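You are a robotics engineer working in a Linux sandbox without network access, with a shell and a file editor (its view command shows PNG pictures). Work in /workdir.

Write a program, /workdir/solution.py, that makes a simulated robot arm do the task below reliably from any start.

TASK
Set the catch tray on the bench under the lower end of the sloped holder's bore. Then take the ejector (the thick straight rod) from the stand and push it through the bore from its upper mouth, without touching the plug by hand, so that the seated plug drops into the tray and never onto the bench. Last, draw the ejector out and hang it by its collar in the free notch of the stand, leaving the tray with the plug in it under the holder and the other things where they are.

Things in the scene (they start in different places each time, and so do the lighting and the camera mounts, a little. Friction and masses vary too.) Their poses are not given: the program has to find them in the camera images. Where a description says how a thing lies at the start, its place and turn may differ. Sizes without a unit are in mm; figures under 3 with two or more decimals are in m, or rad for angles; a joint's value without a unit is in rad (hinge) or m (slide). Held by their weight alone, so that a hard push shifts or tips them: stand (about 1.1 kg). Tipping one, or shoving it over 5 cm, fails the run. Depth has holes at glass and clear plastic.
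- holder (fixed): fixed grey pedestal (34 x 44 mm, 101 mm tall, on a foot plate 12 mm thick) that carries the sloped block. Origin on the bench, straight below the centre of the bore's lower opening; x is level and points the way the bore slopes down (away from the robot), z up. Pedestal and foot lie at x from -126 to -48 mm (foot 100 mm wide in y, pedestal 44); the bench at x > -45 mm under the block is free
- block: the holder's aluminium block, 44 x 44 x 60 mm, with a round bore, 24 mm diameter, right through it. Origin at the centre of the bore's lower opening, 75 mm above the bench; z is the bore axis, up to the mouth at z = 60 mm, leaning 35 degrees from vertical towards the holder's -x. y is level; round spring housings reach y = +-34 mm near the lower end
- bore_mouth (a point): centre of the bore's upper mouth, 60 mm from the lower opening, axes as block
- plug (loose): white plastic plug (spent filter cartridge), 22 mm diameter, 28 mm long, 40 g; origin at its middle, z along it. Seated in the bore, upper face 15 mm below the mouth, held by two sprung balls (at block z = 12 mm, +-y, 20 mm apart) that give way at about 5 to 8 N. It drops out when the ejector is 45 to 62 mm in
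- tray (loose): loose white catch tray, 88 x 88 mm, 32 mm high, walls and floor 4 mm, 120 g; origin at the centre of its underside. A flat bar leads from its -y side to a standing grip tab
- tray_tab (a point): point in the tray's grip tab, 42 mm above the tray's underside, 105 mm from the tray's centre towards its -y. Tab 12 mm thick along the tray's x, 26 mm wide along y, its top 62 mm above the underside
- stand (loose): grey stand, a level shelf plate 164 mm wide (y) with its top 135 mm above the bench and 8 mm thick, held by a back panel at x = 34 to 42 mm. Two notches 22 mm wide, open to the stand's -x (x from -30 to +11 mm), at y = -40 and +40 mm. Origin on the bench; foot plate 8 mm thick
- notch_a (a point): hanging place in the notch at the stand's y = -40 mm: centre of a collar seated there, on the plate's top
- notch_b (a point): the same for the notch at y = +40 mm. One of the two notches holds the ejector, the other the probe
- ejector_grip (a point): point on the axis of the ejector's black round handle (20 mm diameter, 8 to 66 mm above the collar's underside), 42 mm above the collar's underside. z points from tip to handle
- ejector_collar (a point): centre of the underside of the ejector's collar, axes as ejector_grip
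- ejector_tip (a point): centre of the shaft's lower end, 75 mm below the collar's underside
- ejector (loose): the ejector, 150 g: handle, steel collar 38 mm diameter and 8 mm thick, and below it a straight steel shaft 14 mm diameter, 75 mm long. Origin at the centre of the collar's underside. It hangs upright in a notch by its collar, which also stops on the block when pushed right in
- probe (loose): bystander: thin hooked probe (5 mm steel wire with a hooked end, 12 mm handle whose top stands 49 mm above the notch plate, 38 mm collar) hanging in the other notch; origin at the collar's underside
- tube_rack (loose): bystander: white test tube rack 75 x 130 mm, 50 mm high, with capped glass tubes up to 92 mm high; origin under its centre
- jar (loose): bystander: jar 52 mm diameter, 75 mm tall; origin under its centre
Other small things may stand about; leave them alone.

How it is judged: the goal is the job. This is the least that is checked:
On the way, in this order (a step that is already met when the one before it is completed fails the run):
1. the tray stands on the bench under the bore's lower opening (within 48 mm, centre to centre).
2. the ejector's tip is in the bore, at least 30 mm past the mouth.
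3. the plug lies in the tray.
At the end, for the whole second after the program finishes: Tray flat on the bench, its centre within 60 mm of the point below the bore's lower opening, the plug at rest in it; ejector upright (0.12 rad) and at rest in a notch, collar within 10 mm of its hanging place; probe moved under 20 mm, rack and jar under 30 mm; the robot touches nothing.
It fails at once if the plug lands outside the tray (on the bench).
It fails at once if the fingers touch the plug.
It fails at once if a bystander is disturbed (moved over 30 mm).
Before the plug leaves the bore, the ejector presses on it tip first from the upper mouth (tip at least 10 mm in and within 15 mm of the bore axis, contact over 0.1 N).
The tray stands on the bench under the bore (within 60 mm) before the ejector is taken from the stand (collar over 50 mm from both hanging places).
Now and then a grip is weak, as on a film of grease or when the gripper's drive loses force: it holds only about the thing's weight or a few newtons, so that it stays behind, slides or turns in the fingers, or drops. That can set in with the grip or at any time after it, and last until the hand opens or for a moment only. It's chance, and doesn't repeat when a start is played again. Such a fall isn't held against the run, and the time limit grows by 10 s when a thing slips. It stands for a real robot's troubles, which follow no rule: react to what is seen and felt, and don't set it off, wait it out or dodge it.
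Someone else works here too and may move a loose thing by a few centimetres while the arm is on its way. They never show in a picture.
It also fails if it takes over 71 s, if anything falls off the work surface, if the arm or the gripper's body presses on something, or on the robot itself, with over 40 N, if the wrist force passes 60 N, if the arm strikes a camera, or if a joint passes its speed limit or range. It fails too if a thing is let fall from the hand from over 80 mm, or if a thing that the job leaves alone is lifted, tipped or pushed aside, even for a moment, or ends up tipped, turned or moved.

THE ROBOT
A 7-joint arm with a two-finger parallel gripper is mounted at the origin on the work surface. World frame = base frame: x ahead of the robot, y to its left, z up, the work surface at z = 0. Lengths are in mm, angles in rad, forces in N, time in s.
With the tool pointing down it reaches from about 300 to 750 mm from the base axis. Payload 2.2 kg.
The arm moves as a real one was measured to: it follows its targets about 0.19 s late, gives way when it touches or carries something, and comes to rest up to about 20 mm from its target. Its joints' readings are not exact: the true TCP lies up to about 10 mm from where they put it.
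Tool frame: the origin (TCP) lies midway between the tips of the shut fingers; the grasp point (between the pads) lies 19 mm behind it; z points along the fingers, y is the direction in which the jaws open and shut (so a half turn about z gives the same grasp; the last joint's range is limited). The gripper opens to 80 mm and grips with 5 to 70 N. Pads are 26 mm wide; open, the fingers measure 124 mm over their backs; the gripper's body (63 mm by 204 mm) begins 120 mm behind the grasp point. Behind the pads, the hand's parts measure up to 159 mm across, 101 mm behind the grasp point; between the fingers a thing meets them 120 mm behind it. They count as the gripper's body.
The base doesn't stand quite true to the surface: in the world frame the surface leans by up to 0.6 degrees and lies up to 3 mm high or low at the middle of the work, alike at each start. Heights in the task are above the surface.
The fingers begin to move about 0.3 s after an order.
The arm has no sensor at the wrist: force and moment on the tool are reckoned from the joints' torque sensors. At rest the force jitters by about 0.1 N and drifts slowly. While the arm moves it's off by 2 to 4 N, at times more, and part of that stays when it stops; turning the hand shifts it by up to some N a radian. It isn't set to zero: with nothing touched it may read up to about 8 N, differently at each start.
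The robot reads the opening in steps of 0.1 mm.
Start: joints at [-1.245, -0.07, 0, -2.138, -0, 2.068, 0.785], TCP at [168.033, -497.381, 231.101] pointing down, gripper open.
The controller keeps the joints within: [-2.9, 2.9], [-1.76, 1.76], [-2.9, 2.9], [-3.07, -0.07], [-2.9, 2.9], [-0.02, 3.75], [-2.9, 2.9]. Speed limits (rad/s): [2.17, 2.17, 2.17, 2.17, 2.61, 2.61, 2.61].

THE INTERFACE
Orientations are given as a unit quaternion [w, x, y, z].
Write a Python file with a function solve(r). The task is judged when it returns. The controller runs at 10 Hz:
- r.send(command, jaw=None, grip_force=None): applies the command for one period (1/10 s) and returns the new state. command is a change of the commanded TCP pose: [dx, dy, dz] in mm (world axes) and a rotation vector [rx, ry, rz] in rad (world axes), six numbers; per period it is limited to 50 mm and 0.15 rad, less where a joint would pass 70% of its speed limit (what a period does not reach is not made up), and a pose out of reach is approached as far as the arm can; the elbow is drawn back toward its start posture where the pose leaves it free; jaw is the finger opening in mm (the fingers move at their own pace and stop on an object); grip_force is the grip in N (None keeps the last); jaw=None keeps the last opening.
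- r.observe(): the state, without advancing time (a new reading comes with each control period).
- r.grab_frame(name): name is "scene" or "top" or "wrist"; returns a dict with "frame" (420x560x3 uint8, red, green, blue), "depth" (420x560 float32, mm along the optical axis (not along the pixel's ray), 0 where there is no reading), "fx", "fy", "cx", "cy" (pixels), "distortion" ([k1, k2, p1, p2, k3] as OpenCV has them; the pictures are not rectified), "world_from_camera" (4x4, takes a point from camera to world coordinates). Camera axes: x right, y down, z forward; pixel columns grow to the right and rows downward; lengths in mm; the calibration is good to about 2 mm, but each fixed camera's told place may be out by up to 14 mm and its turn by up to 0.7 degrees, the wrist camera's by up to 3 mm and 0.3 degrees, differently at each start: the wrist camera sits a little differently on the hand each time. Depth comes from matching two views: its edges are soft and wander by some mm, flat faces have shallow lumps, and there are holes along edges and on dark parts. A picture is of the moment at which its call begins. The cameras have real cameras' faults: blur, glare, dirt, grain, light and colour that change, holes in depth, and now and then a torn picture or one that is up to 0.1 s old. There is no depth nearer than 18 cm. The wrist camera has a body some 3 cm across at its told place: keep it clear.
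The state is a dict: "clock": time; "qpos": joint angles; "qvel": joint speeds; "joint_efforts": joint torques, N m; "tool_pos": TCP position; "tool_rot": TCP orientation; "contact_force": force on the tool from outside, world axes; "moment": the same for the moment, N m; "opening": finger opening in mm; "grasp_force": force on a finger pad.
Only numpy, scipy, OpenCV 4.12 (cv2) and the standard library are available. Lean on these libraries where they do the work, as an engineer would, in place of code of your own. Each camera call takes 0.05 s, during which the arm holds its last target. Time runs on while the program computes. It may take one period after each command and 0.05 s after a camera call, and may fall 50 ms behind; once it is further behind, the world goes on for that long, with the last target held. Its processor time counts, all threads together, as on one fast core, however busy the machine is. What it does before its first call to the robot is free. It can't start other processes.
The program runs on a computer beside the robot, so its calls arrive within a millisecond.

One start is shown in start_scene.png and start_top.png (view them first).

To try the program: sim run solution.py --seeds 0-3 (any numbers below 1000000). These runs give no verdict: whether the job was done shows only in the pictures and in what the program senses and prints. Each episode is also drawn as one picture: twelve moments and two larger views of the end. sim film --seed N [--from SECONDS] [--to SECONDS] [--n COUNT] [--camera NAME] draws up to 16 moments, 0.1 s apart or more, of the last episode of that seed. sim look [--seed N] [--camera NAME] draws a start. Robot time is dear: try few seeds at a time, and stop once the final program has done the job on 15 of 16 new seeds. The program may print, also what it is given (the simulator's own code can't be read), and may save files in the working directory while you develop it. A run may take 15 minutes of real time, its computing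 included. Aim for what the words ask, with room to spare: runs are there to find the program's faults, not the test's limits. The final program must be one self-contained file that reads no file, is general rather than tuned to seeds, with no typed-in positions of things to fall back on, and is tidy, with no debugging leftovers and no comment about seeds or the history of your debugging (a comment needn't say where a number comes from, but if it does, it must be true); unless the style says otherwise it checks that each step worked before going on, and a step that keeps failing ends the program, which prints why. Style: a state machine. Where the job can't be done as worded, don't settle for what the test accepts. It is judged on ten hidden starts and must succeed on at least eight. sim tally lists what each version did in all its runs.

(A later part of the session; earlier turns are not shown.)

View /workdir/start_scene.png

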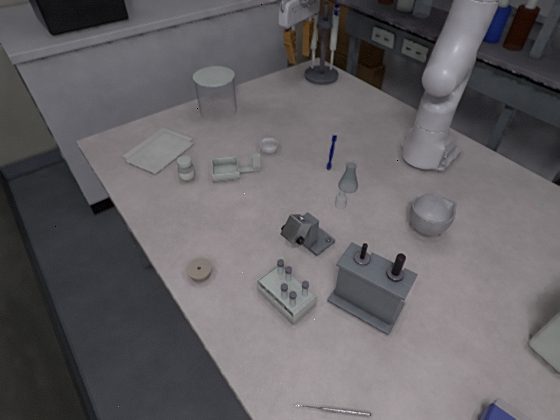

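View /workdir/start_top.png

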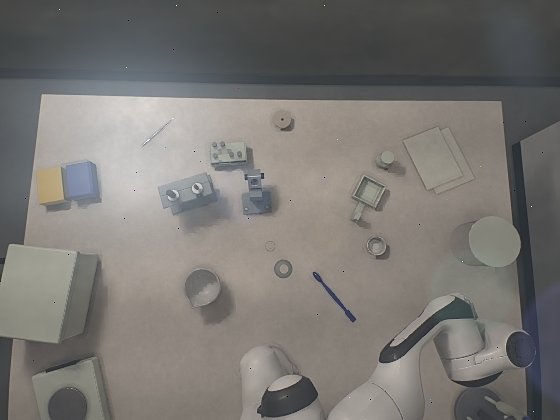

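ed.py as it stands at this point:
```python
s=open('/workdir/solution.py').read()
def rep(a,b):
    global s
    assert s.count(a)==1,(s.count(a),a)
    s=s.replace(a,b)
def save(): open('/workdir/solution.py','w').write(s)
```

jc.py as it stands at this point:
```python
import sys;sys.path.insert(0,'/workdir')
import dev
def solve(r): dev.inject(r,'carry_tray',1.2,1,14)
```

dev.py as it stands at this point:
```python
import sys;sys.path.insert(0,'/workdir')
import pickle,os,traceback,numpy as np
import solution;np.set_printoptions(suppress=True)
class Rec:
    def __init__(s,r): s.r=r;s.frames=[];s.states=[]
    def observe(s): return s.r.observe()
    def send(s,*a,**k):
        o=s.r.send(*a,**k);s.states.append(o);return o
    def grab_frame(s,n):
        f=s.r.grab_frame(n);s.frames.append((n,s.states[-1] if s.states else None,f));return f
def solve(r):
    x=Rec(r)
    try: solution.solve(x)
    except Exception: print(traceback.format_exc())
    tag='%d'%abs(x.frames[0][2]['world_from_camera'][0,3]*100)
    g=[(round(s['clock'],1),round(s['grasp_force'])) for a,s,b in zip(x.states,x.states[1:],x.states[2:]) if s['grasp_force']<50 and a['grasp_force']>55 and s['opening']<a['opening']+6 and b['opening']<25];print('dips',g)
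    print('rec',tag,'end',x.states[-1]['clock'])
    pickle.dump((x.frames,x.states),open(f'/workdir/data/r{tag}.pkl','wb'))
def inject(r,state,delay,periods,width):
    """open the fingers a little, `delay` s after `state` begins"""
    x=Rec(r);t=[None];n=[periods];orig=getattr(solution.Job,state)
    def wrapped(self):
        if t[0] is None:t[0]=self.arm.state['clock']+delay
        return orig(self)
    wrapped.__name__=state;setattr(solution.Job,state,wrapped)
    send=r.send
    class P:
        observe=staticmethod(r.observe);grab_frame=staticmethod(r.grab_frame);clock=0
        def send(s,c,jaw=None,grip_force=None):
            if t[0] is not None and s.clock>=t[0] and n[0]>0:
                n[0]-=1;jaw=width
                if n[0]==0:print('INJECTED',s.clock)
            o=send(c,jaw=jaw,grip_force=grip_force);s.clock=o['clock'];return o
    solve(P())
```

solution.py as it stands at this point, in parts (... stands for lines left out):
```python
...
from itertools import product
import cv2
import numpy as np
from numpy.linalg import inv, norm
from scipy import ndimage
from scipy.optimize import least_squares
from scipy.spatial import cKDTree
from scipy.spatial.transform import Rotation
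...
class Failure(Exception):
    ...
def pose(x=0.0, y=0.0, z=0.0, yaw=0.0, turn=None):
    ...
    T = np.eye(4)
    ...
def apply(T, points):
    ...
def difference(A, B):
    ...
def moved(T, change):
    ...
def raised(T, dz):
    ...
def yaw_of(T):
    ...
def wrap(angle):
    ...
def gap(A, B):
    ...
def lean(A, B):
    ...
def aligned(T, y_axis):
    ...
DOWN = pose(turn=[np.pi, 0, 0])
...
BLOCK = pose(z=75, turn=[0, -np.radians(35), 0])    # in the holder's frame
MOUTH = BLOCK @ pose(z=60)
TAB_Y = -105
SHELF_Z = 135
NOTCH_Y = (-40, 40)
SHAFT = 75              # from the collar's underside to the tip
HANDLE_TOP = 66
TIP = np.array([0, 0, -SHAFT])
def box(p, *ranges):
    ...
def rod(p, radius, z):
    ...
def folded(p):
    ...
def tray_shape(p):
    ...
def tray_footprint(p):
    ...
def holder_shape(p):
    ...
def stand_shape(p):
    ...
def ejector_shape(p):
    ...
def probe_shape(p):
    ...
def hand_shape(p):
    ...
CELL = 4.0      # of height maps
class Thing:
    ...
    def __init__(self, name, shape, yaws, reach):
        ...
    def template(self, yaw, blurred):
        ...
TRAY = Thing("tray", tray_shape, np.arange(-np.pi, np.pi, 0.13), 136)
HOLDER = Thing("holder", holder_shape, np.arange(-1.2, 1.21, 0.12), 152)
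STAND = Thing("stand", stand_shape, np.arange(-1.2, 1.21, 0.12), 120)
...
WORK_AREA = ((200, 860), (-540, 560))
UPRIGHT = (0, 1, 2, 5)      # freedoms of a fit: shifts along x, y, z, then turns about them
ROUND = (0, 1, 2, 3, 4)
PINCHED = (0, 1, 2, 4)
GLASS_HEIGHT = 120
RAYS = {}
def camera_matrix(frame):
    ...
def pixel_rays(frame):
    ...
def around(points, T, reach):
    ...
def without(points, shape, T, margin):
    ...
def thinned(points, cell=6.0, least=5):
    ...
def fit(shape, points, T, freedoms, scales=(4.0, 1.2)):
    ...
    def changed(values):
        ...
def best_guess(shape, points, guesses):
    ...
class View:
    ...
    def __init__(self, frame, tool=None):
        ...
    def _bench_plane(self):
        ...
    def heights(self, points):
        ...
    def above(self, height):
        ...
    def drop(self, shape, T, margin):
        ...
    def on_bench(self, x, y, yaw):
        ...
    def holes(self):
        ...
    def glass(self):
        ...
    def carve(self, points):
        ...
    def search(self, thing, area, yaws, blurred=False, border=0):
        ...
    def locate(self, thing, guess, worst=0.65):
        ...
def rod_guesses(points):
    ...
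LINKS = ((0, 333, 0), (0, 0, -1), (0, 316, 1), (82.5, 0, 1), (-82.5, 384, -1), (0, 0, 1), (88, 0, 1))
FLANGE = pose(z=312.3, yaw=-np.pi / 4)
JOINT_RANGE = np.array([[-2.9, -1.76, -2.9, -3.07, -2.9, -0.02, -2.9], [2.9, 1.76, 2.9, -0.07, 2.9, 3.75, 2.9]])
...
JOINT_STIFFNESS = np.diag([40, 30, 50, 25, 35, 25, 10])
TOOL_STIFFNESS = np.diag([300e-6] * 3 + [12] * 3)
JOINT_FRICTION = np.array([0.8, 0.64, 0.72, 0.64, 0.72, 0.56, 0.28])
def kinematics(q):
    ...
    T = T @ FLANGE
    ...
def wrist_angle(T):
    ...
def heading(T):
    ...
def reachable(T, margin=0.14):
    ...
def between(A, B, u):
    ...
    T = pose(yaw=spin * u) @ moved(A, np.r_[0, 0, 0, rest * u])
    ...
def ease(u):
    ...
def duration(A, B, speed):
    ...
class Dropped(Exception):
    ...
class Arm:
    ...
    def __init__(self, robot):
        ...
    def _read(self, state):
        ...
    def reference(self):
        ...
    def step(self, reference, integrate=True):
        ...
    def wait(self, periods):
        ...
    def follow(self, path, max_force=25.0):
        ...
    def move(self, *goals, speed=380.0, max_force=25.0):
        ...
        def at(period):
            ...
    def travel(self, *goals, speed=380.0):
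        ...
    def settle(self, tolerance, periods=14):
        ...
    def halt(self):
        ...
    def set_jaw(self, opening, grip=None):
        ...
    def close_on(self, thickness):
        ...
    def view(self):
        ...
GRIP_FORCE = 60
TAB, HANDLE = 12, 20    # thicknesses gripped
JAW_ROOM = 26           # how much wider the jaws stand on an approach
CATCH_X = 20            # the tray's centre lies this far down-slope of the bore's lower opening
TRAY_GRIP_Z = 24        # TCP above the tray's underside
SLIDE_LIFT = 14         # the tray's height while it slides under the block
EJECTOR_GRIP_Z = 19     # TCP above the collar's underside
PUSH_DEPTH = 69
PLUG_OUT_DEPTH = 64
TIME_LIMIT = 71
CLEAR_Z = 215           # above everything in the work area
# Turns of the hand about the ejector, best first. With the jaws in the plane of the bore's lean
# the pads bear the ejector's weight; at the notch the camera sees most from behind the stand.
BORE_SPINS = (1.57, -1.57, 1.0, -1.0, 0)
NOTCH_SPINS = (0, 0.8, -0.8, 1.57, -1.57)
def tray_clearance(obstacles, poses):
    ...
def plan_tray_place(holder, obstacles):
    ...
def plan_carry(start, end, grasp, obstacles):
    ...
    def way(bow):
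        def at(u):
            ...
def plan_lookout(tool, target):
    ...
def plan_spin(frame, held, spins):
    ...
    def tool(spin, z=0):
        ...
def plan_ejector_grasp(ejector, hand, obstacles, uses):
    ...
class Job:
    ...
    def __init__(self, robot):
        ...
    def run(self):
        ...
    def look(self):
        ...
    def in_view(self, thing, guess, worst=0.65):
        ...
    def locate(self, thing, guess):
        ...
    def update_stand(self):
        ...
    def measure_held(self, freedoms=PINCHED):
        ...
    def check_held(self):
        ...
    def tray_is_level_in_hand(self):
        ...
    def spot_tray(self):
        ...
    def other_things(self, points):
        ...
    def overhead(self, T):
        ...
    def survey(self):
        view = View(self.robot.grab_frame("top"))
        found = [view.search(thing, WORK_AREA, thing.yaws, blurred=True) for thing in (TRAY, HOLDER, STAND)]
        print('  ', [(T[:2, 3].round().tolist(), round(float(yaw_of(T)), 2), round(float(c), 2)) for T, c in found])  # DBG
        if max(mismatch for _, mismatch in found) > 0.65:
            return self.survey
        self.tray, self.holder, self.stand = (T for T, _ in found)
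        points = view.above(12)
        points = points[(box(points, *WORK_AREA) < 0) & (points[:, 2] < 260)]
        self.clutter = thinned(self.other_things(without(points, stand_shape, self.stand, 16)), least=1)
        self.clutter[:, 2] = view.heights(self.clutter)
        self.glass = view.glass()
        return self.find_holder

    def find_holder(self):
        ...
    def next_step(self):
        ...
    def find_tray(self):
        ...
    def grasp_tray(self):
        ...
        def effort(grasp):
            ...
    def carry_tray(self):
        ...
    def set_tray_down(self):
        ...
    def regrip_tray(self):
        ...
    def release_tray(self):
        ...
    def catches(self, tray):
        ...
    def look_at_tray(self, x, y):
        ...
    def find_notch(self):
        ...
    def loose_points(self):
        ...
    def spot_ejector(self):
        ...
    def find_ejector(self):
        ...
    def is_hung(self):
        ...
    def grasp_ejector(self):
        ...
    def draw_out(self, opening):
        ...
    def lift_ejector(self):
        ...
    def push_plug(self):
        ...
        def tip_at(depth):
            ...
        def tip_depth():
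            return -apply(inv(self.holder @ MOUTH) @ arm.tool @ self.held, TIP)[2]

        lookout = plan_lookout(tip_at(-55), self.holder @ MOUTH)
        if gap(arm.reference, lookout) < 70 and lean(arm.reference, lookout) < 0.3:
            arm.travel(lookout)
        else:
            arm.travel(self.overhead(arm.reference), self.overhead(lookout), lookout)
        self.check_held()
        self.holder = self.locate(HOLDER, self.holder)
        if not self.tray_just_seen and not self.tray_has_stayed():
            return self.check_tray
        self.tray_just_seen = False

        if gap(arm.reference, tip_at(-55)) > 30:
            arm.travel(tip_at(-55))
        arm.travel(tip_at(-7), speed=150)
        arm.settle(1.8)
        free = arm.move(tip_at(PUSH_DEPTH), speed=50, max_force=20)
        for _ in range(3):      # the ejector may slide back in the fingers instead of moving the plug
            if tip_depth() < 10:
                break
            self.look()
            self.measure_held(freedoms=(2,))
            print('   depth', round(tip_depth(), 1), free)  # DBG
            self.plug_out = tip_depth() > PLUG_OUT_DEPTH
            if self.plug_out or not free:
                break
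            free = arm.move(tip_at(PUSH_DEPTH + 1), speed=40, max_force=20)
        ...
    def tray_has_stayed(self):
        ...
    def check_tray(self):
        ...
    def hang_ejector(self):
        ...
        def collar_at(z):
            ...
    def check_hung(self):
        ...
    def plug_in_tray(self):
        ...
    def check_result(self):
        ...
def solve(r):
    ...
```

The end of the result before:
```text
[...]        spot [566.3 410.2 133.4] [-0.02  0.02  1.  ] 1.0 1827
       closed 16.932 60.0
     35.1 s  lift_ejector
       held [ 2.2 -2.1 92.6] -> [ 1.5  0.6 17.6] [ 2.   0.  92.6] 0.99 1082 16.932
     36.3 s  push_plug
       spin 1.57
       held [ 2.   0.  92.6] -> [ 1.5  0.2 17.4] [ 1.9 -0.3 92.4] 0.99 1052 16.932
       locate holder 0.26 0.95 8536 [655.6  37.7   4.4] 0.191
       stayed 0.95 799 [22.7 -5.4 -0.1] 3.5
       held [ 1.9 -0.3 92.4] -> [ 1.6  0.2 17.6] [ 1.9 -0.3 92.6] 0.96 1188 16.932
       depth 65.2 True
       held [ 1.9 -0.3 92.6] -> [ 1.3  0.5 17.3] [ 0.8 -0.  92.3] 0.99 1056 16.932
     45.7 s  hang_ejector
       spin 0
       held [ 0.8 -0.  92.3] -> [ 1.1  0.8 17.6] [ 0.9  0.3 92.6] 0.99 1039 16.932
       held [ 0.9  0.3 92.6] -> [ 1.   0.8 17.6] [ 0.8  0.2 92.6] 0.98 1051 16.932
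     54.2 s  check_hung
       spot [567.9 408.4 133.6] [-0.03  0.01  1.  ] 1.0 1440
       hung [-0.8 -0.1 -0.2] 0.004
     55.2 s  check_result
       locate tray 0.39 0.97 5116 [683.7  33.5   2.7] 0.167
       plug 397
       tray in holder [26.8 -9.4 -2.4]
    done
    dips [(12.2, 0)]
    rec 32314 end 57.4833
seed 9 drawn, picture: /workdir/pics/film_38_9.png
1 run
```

```bash
cd /workdir; python3 - <<'E'
from ed import *
rep("""        self.clutter = thinned(self.other_things(without(points, stand_shape, self.stand, 16)), least=1)
""","""        points = points[box(apply(inv(self.stand), points), (-40, 64), (-82, 82)) > 16]
        self.clutter = thinned(self.other_things(points), least=1)
""")
rep("PUSH_DEPTH = 69","PUSH_DEPTH = 70");rep("PLUG_OUT_DEPTH = 64","PLUG_OUT_DEPTH = 65")
rep("tip_at(PUSH_DEPTH + 1), speed=40","tip_at(PUSH_DEPTH + 2), speed=40")
save()
E
sed -i 's/n\[0\]-=1;jaw=width/n[0]-=1\n                if width: jaw=width\n                else: grip_force=12/' dev.py
mk(){ printf "import sys;sys.path.insert(0,'/workdir')\nimport dev\ndef solve(r): dev.inject(r,'$2',$3,$4,$5)\n" > $1.py; }
mk jc carry_tray 1.3 4 0
sim run jc.py --seeds 10-10 > c.txt; sim run dev.py --seeds 11-15 > a.txt; cat c.txt a.txt | grep -v "locate stand\|tops\|settle\|spot \[\|glass\|  spin"
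```

```text
seed 10: ran (42.66 s, 1.41 s of it while the program computed)
  peaks (forces smoothed over 0.04 s; joint_speed as a share of its limit): {'wrist_N': 4.6, 'joint_speed': 0.59}
  printed:
      0.0 s  survey
       [([498.0, -162.0], 1.8, 0.26), ([610.0, -10.0], -0.24, 0.05), ([546.0, 226.0], -0.0, 0.17)]
      0.0 s  find_holder
       locate holder 0.12 0.96 6854 [615.4 -21.9   0.2] -0.189
      3.3 s  grasp_tray
       locate tray 0.18 0.99 12079 [ 498.2 -176.7   -0.6] 1.808
       closed 9.894 60.0
      7.6 s  carry_tray
       place 0.0 99.0 [20.  0.] -0.0
       carry 38 38 -2.0
       floor 184 4.4
    INJECTED 9.275
       floor 163 3.5
     13.3 s  release_tray
       locate tray 0.34 0.99 4843 [638.5 -27.2   0.4] -0.186
       tray in holder [23.7 -0.9 -0.2]
     16.4 s  find_notch
     19.1 s  grasp_ejector
       grasp 0 0
       closed 16.932 60.0
     22.4 s  lift_ejector
       held [ 1.5 -1.3 92.3] -> [ 0.9 -2.5 17.3] [ 0.9 -2.4 92.3] 0.98 1088 16.932
     23.6 s  push_plug
       held [ 0.9 -2.4 92.3] -> [ 0.8 -2.9 17.2] [ 0.5 -2.8 92.2] 0.99 1031 16.932
       locate holder 0.27 0.95 8507 [614.4 -19.8   0.7] -0.181
       stayed 0.96 1051 [18.3  1.6  0.2] 8.1
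       held [ 0.5 -2.8 92.2] -> [ 0.8 -2.9 17.3] [ 0.5 -2.8 92.3] 0.99 1175 16.932
       depth 69.0 True
       held [ 0.5 -2.8 92.3] -> [ 0.7 -3.7 17.6] [ 0.4 -3.6 92.6] 0.97 1093 16.932
     32.6 s  hang_ejector
       held [ 0.4 -3.6 92.6] -> [ 0.7 -2.4 17.3] [ 0.5 -2.3 92.3] 0.99 1073 16.932
       held [ 0.5 -2.3 92.3] -> [ 0.8 -2.4 17.4] [ 0.4 -2.3 92.4] 0.99 1090 16.932
     40.0 s  check_hung
       hung [-1.4 -0.5 -0.2] 0.009
     41.1 s  check_result
       locate tray 0.43 0.97 4045 [643.3 -18.1   1.4] -0.183
       plug 394
       tray in holder [28.1  6.8  0.5]
    done
    dips [(9.1, 12)]
    rec 34519 end 41.1333
seed 10 drawn, picture: /workdir/pics/film_39_10.png
1 run
seed 11: ran (44.16 s, 1.46 s of it while the program computed)
  peaks (forces smoothed over 0.04 s; joint_speed as a share of its limit): {'wrist_N': 5.37, 'joint_speed': 0.59}
  printed:
      0.0 s  survey
       [([470.0, -266.0], -0.28, 0.26), ([642.0, 50.0], -0.24, 0.07), ([390.0, 186.0], 0.72, 0.16)]
      0.0 s  find_holder
       locate holder 0.1 0.94 7056 [662.4  38.4  -1.5] -0.266
      3.9 s  grasp_tray
       locate tray 0.16 1.0 17261 [ 481.9 -276.4   -0.9] -0.281
       closed 9.792 60.0
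      9.0 s  carry_tray
       place 0.0 32.2 [20. -0.] -0.0
       carry 40 40 0.02
       floor 12401 4.2
       floor 12418 4.2
     12.9 s  release_tray
       locate tray 0.33 0.98 5359 [684.6  30.5  -1.3] -0.259
       tray in holder [23.4 -1.8 -0.3]
     16.5 s  find_notch
     18.6 s  grasp_ejector
       grasp 0 0
       closed 16.932 60.0
     22.4 s  lift_ejector
       held [ 0.2 -0.4 94.5] -> [-0.2  0.6 19.6] [ 0.1  0.7 94.6] 0.98 1148 16.932
     23.6 s  push_plug
       held [ 0.1  0.7 94.6] -> [-0.1  0.7 19.7] [ 0.4  0.8 94.7] 0.98 1143 16.932
       locate holder 0.26 0.95 8619 [664.7  42.5   1.1] -0.259
       stayed 0.95 1090 [20.7 -0.   0.2] 7.3
       held [ 0.4  0.8 94.7] -> [-0.1  0.7 19.7] [ 0.4  0.8 94.7] 0.98 1243 16.932
       depth 70.0 True
       held [ 0.4  0.8 94.7] -> [-0.3  0.4 19.6] [-0.4  0.5 94.6] 0.98 1136 16.932
     32.1 s  hang_ejector
       held [-0.4  0.5 94.6] -> [-0.2 -0.1 19.7] [ 0.1  0.  94.7] 0.98 1114 16.932
       held [ 0.1  0.  94.7] -> [-0.3  0.6 19.6] [-0.3  0.6 94.6] 0.98 1128 16.932
     39.4 s  check_hung
       hung [-0.8  0.   0.1] 0.008
     40.4 s  check_result
       locate tray 0.32 0.99 3654 [687.6  41.5   1.8] -0.252
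       plug 1
       locate tray 0.35 0.97 5210 [682.6  31.   -1. ] -0.258
       plug 349
       tray in holder [20.2 -6.5 -2.5]
    done
    dips []
    rec 31028 end 42.7167
seed 12: ran (44.21 s, 1.41 s of it while the program computed)
  peaks (forces smoothed over 0.04 s; joint_speed as a share of its limit): {'wrist_N': 6.67, 'joint_speed': 0.67}
  printed:
      0.0 s  survey
       [([470.0, -182.0], -0.54, 0.26), ([666.0, 122.0], -0.12, 0.1), ([430.0, 202.0], 0.24, 0.15)]
      0.0 s  find_holder
       locate holder 0.12 0.95 7316 [677.5 103.3   2.7] -0.18
      4.1 s  grasp_tray
       locate tray 0.27 1.0 19871 [ 469.9 -197.1    3.5] -0.491
       closed 9.792 60.0
      9.5 s  carry_tray
       place 0.0 32.6 [20.  0.] 0.0
       carry 36 36 0.31
       floor 12408 3.6
       floor 12394 3.6
     13.9 s  release_tray
       locate tray 0.33 0.98 5645 [696.8  97.5   3.2] -0.182
       tray in holder [20.  -2.3  0.2]
     17.2 s  find_notch
     19.4 s  grasp_ejector
       grasp 0 0
       closed 16.830000000000002 60.0
     22.5 s  lift_ejector
       held [ 1.7  0.6 92.4] -> [ 0.5 -1.3 17.6] [ 0.9 -1.4 92.6] 0.99 998 16.830000000000002
     23.7 s  push_plug
       held [ 0.9 -1.4 92.6] -> [ 0.6 -1.3 17.7] [ 1.4 -1.5 92.7] 0.98 980 16.830000000000002
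       locate holder 0.27 0.96 8679 [672.6 108.8   3.4] -0.162
       stayed 0.95 1013 [22.6 -1.7  0.1] 6.3
       held [ 1.4 -1.5 92.7] -> [ 0.6 -1.3 17.6] [ 1.4 -1.5 92.6] 0.99 1035 16.830000000000002
       depth 69.7 True
       held [ 1.4 -1.5 92.6] -> [ 0.5 -1.2 17.6] [ 0.8 -1.3 92.6] 0.99 999 16.830000000000002
     32.5 s  hang_ejector
       held [ 0.8 -1.3 92.6] -> [ 0.5 -1.1 17.7] [ 1.1 -1.2 92.7] 0.98 973 16.830000000000002
       held [ 1.1 -1.2 92.7] -> [ 0.6 -0.8 17.6] [ 1.2 -1.  92.6] 0.98 1020 16.830000000000002
     39.6 s  check_hung
       hung [-0.7 -0.1 -0.2] 0.003
     40.6 s  check_result
       locate tray 0.52 0.97 2382 [701.5 108.3   5.6] -0.176
       plug 0
       locate tray 0.36 0.97 5290 [702.   97.2   3.8] -0.168
       plug 318
       tray in holder [30.9 -6.7 -0. ]
    done
    dips []
    rec 32206 end 42.7583
seed 13: ran (46.63 s, 1.38 s of it while the program computed)
  peaks (forces smoothed over 0.04 s; joint_speed as a share of its limit): {'wrist_N': 7.12, 'joint_speed': 0.5}; upsets: ['tray was moved 32 mm at 2.0 s']
  printed:
      0.0 s  survey
       [([430.0, -102.0], 1.41, 0.24), ([626.0, 114.0], -0.12, 0.04), ([398.0, 322.0], 0.48, 0.18)]
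      0.0 s  find_holder
       locate holder 0.12 0.95 6188 [618.1  90.6   2.2] -0.127
      3.9 s  grasp_tray
       locate tray 0.3 0.99 9844 [ 397.4 -149.     1.2] 1.374
      6.0 s  grasp_tray
       locate tray 0.18 1.0 11200 [ 396.4 -148.6    1.4] 1.383
       closed 9.792 60.0
      9.2 s  carry_tray
       place 0.0 85.3 [20.  0.] -0.0
       carry 36 36 -1.51
       floor 419 3.5
       floor 461 3.5
     13.9 s  release_tray
       locate tray 0.33 0.99 5186 [638.4  85.8   2.5] -0.13
       tray in holder [20.7 -2.2 -0.2]
     17.0 s  find_notch
     20.2 s  grasp_ejector
       grasp 0 0
       closed 16.830000000000002 60.0
     23.9 s  lift_ejector
       held [-0.2 -0.4 94.7] -> [-1.1  0.9 19.9] [-1.6  0.7 94.9] 0.98 1013 16.830000000000002
     25.1 s  push_plug
       held [-1.6  0.7 94.9] -> [-1.1  1.  19.9] [-0.7  0.9 94.9] 0.98 995 16.830000000000002
       locate holder 0.29 0.96 8601 [613.8  99.1   4.5] -0.115
       stayed 0.96 1020 [25.6 -2.   0.4] 8.9
       held [-0.7  0.9 94.9] -> [-1.1  1.  20. ] [-0.7  0.9 95. ] 0.98 1076 16.830000000000002
       depth 70.2 True
       held [-0.7  0.9 95. ] -> [-1.1  0.5 19.8] [-1.5  0.4 94.8] 0.98 989 16.830000000000002
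     34.5 s  hang_ejector
       held [-1.5  0.4 94.8] -> [-1.   1.  19.9] [-1.5  0.9 94.9] 0.98 990 16.830000000000002
       held [-1.5  0.9 94.9] -> [-1.2  0.9 19.9] [-1.3  0.7 94.9] 0.98 1028 16.830000000000002
     41.8 s  check_hung
       hung [ 0.1 -0.9 -0.2] 0.011
     42.8 s  check_result
       locate tray 0.53 0.98 5585 [644.6  84.8   3.3] -0.127
       plug 153
       tray in holder [ 32.3 -10.7  -1.8]
    done
    dips []
    rec 34263 end 45.2
seed 14: ran (47.47 s, 1.37 s of it while the program computed)
  peaks (forces smoothed over 0.04 s; joint_speed as a share of its limit): {'wrist_N': 8.34, 'joint_speed': 0.65}
  printed:
      0.0 s  survey
       [([606.0, -198.0], -2.1, 0.27), ([658.0, 38.0], 0.12, 0.07), ([442.0, 234.0], 0.36, 0.16)]
      0.0 s  find_holder
       locate holder 0.13 0.95 6626 [666.7  19.9   1.2] 0.228
      4.0 s  grasp_tray
       locate tray 0.21 0.99 17497 [ 608.  -217.2    4.4] -2.084
       closed 9.792 60.0
      8.9 s  carry_tray
       place 2.5 16.5 [15.  0.] 0.0
       carry 37 37 2.31
       floor 12435 3.9
       floor 12448 3.9
     14.5 s  release_tray
       locate tray 0.39 0.98 5209 [683.   20.5   1.3] 0.225
       tray in holder [16.1 -3.2 -0.1]
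     17.8 s  find_notch
     20.7 s  grasp_ejector
       grasp 0 0
       closed 16.932 60.0
     23.6 s  lift_ejector
       held [ 1.9  0.  92.6] -> [ 0.7 -0.3 17.9] [ 1.4 -0.3 92.9] 0.98 1089 16.932
     24.9 s  push_plug
       held [ 1.4 -0.3 92.9] -> [ 0.7 -0.4 18. ] [ 1.5 -0.5 93. ] 0.98 1087 16.932
       locate holder 0.28 0.95 8363 [666.9  20.6   2.9] 0.241
       stayed 0.98 810 [16.5 -3.3 -0. ] 2.2
       held [ 1.5 -0.5 93. ] -> [ 0.7 -0.4 18. ] [ 1.5 -0.5 93. ] 0.99 1152 16.932
       depth 73.6 True
       held [ 1.5 -0.5 93. ] -> [ 0.8 -0.6 17.9] [ 1.6 -0.7 92.9] 0.99 1111 16.932
     34.7 s  hang_ejector
       held [ 1.6 -0.7 92.9] -> [ 0.5 -0.4 17.9] [ 0.9 -0.4 92.9] 0.99 1065 16.932
       held [ 0.9 -0.4 92.9] -> [ 0.8 -0.4 18. ] [ 1.2 -0.5 93. ] 0.99 1079 16.932
     42.7 s  check_hung
       hung [-0.3  0.4 -0.1] 0.004
     43.7 s  check_result
       locate tray 0.35 0.98 5196 [686.   21.6   2.3] 0.224
       plug 136
       tray in holder [18.7 -3.6 -0.9]
    done
    dips []
    rec 33773 end 46.0333
seed 15: ran (51.01 s, 1.31 s of it while the program computed)
  peaks (forces smoothed over 0.04 s; joint_speed as a share of its limit): {'wrist_N': 6.78, 'joint_speed': 0.58}
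  printed:
      0.0 s  survey
       [([474.0, -206.0], -0.28, 0.22), ([702.0, -50.0], -0.24, 0.06), ([474.0, 214.0], 0.48, 0.16)]
      0.0 s  find_holder
       locate holder 0.11 0.95 6848 [705.  -65.4   1.3] -0.247
      3.8 s  grasp_tray
       locate tray 0.21 1.0 18024 [ 470.1 -221.1    0.8] -0.301
       closed 9.894 44.8
      8.7 s  carry_tray
       place 0.0 60.4 [20. -0.] -0.0
       carry 36 36 0.05
      9.3 s  release_tray
       locate tray 0.22 0.98 8095 [ 470.7 -221.7    1.2] -0.29
       tray in holder [-188.9 -208.9    0.2]
     12.3 s  grasp_tray
       locate tray 0.19 1.0 18350 [ 468.2 -220.3    0.8] -0.295
       closed 9.485999999999999 60.0
     16.4 s  carry_tray
       place 0.0 60.4 [20. -0.] -0.0
       carry 36 36 0.05
       floor 12318 3.8
       floor 12288 3.7
     20.4 s  release_tray
       locate tray 0.35 0.99 5588 [721.7 -72.2   1.4] -0.258
       tray in holder [17.9 -2.5 -0.2]
     23.7 s  find_notch
     26.1 s  grasp_ejector
       grasp 0 0
       closed 14.994 60.0
     29.5 s  lift_ejector
       held [-0.1 -0.6 94.3] -> [-0.2 -3.6 19.2] [-0.4 -3.5 94.2] 0.95 1030 14.994
     30.7 s  push_plug
       held [-0.4 -3.5 94.2] -> [-0.1 -3.6 19.2] [-0.1 -3.6 94.2] 0.97 1009 14.994
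       locate holder 0.28 0.95 8513 [702.8 -65.8   1.5] -0.253
       stayed 0.98 1106 [19.7  2.9 -0.1] 4.3
       held [-0.1 -3.6 94.2] -> [-0.1 -3.6 19.3] [-0.1 -3.6 94.3] 0.97 1106 14.994
       depth 70.4 True
       held [-0.1 -3.6 94.3] -> [-0.2 -3.5 19.2] [-0.7 -3.4 94.2] 0.94 1022 14.994
     39.2 s  hang_ejector
       held [-0.7 -3.4 94.2] -> [-0.2 -3.5 19.2] [-0.6 -3.4 94.2] 0.95 974 14.994
       held [-0.6 -3.4 94.2] -> [-0.2 -3.7 19.3] [-0.8 -3.7 94.3] 0.96 1024 14.994
     46.2 s  check_hung
       hung [-1.8 -0.5  0.2] 0.011
     47.2 s  check_result
       locate tray 0.39 0.98 5275 [728.6 -69.7   2.4] -0.25
       plug 246
       tray in holder [25.9  2.7  0.7]
    done
    dips [(8.7, 45)]
    rec 31951 end 49.575
seed 11 drawn, picture: /workdir/pics/film_44_11.png
seed 12 drawn, picture: /workdir/pics/film_44_12.png
seed 13 drawn, picture: /workdir/pics/film_44_13.png
seed 14 drawn, picture: /workdir/pics/film_44_14.png
seed 15 drawn, picture: /workdir/pics/film_44_15.png
5 run
```

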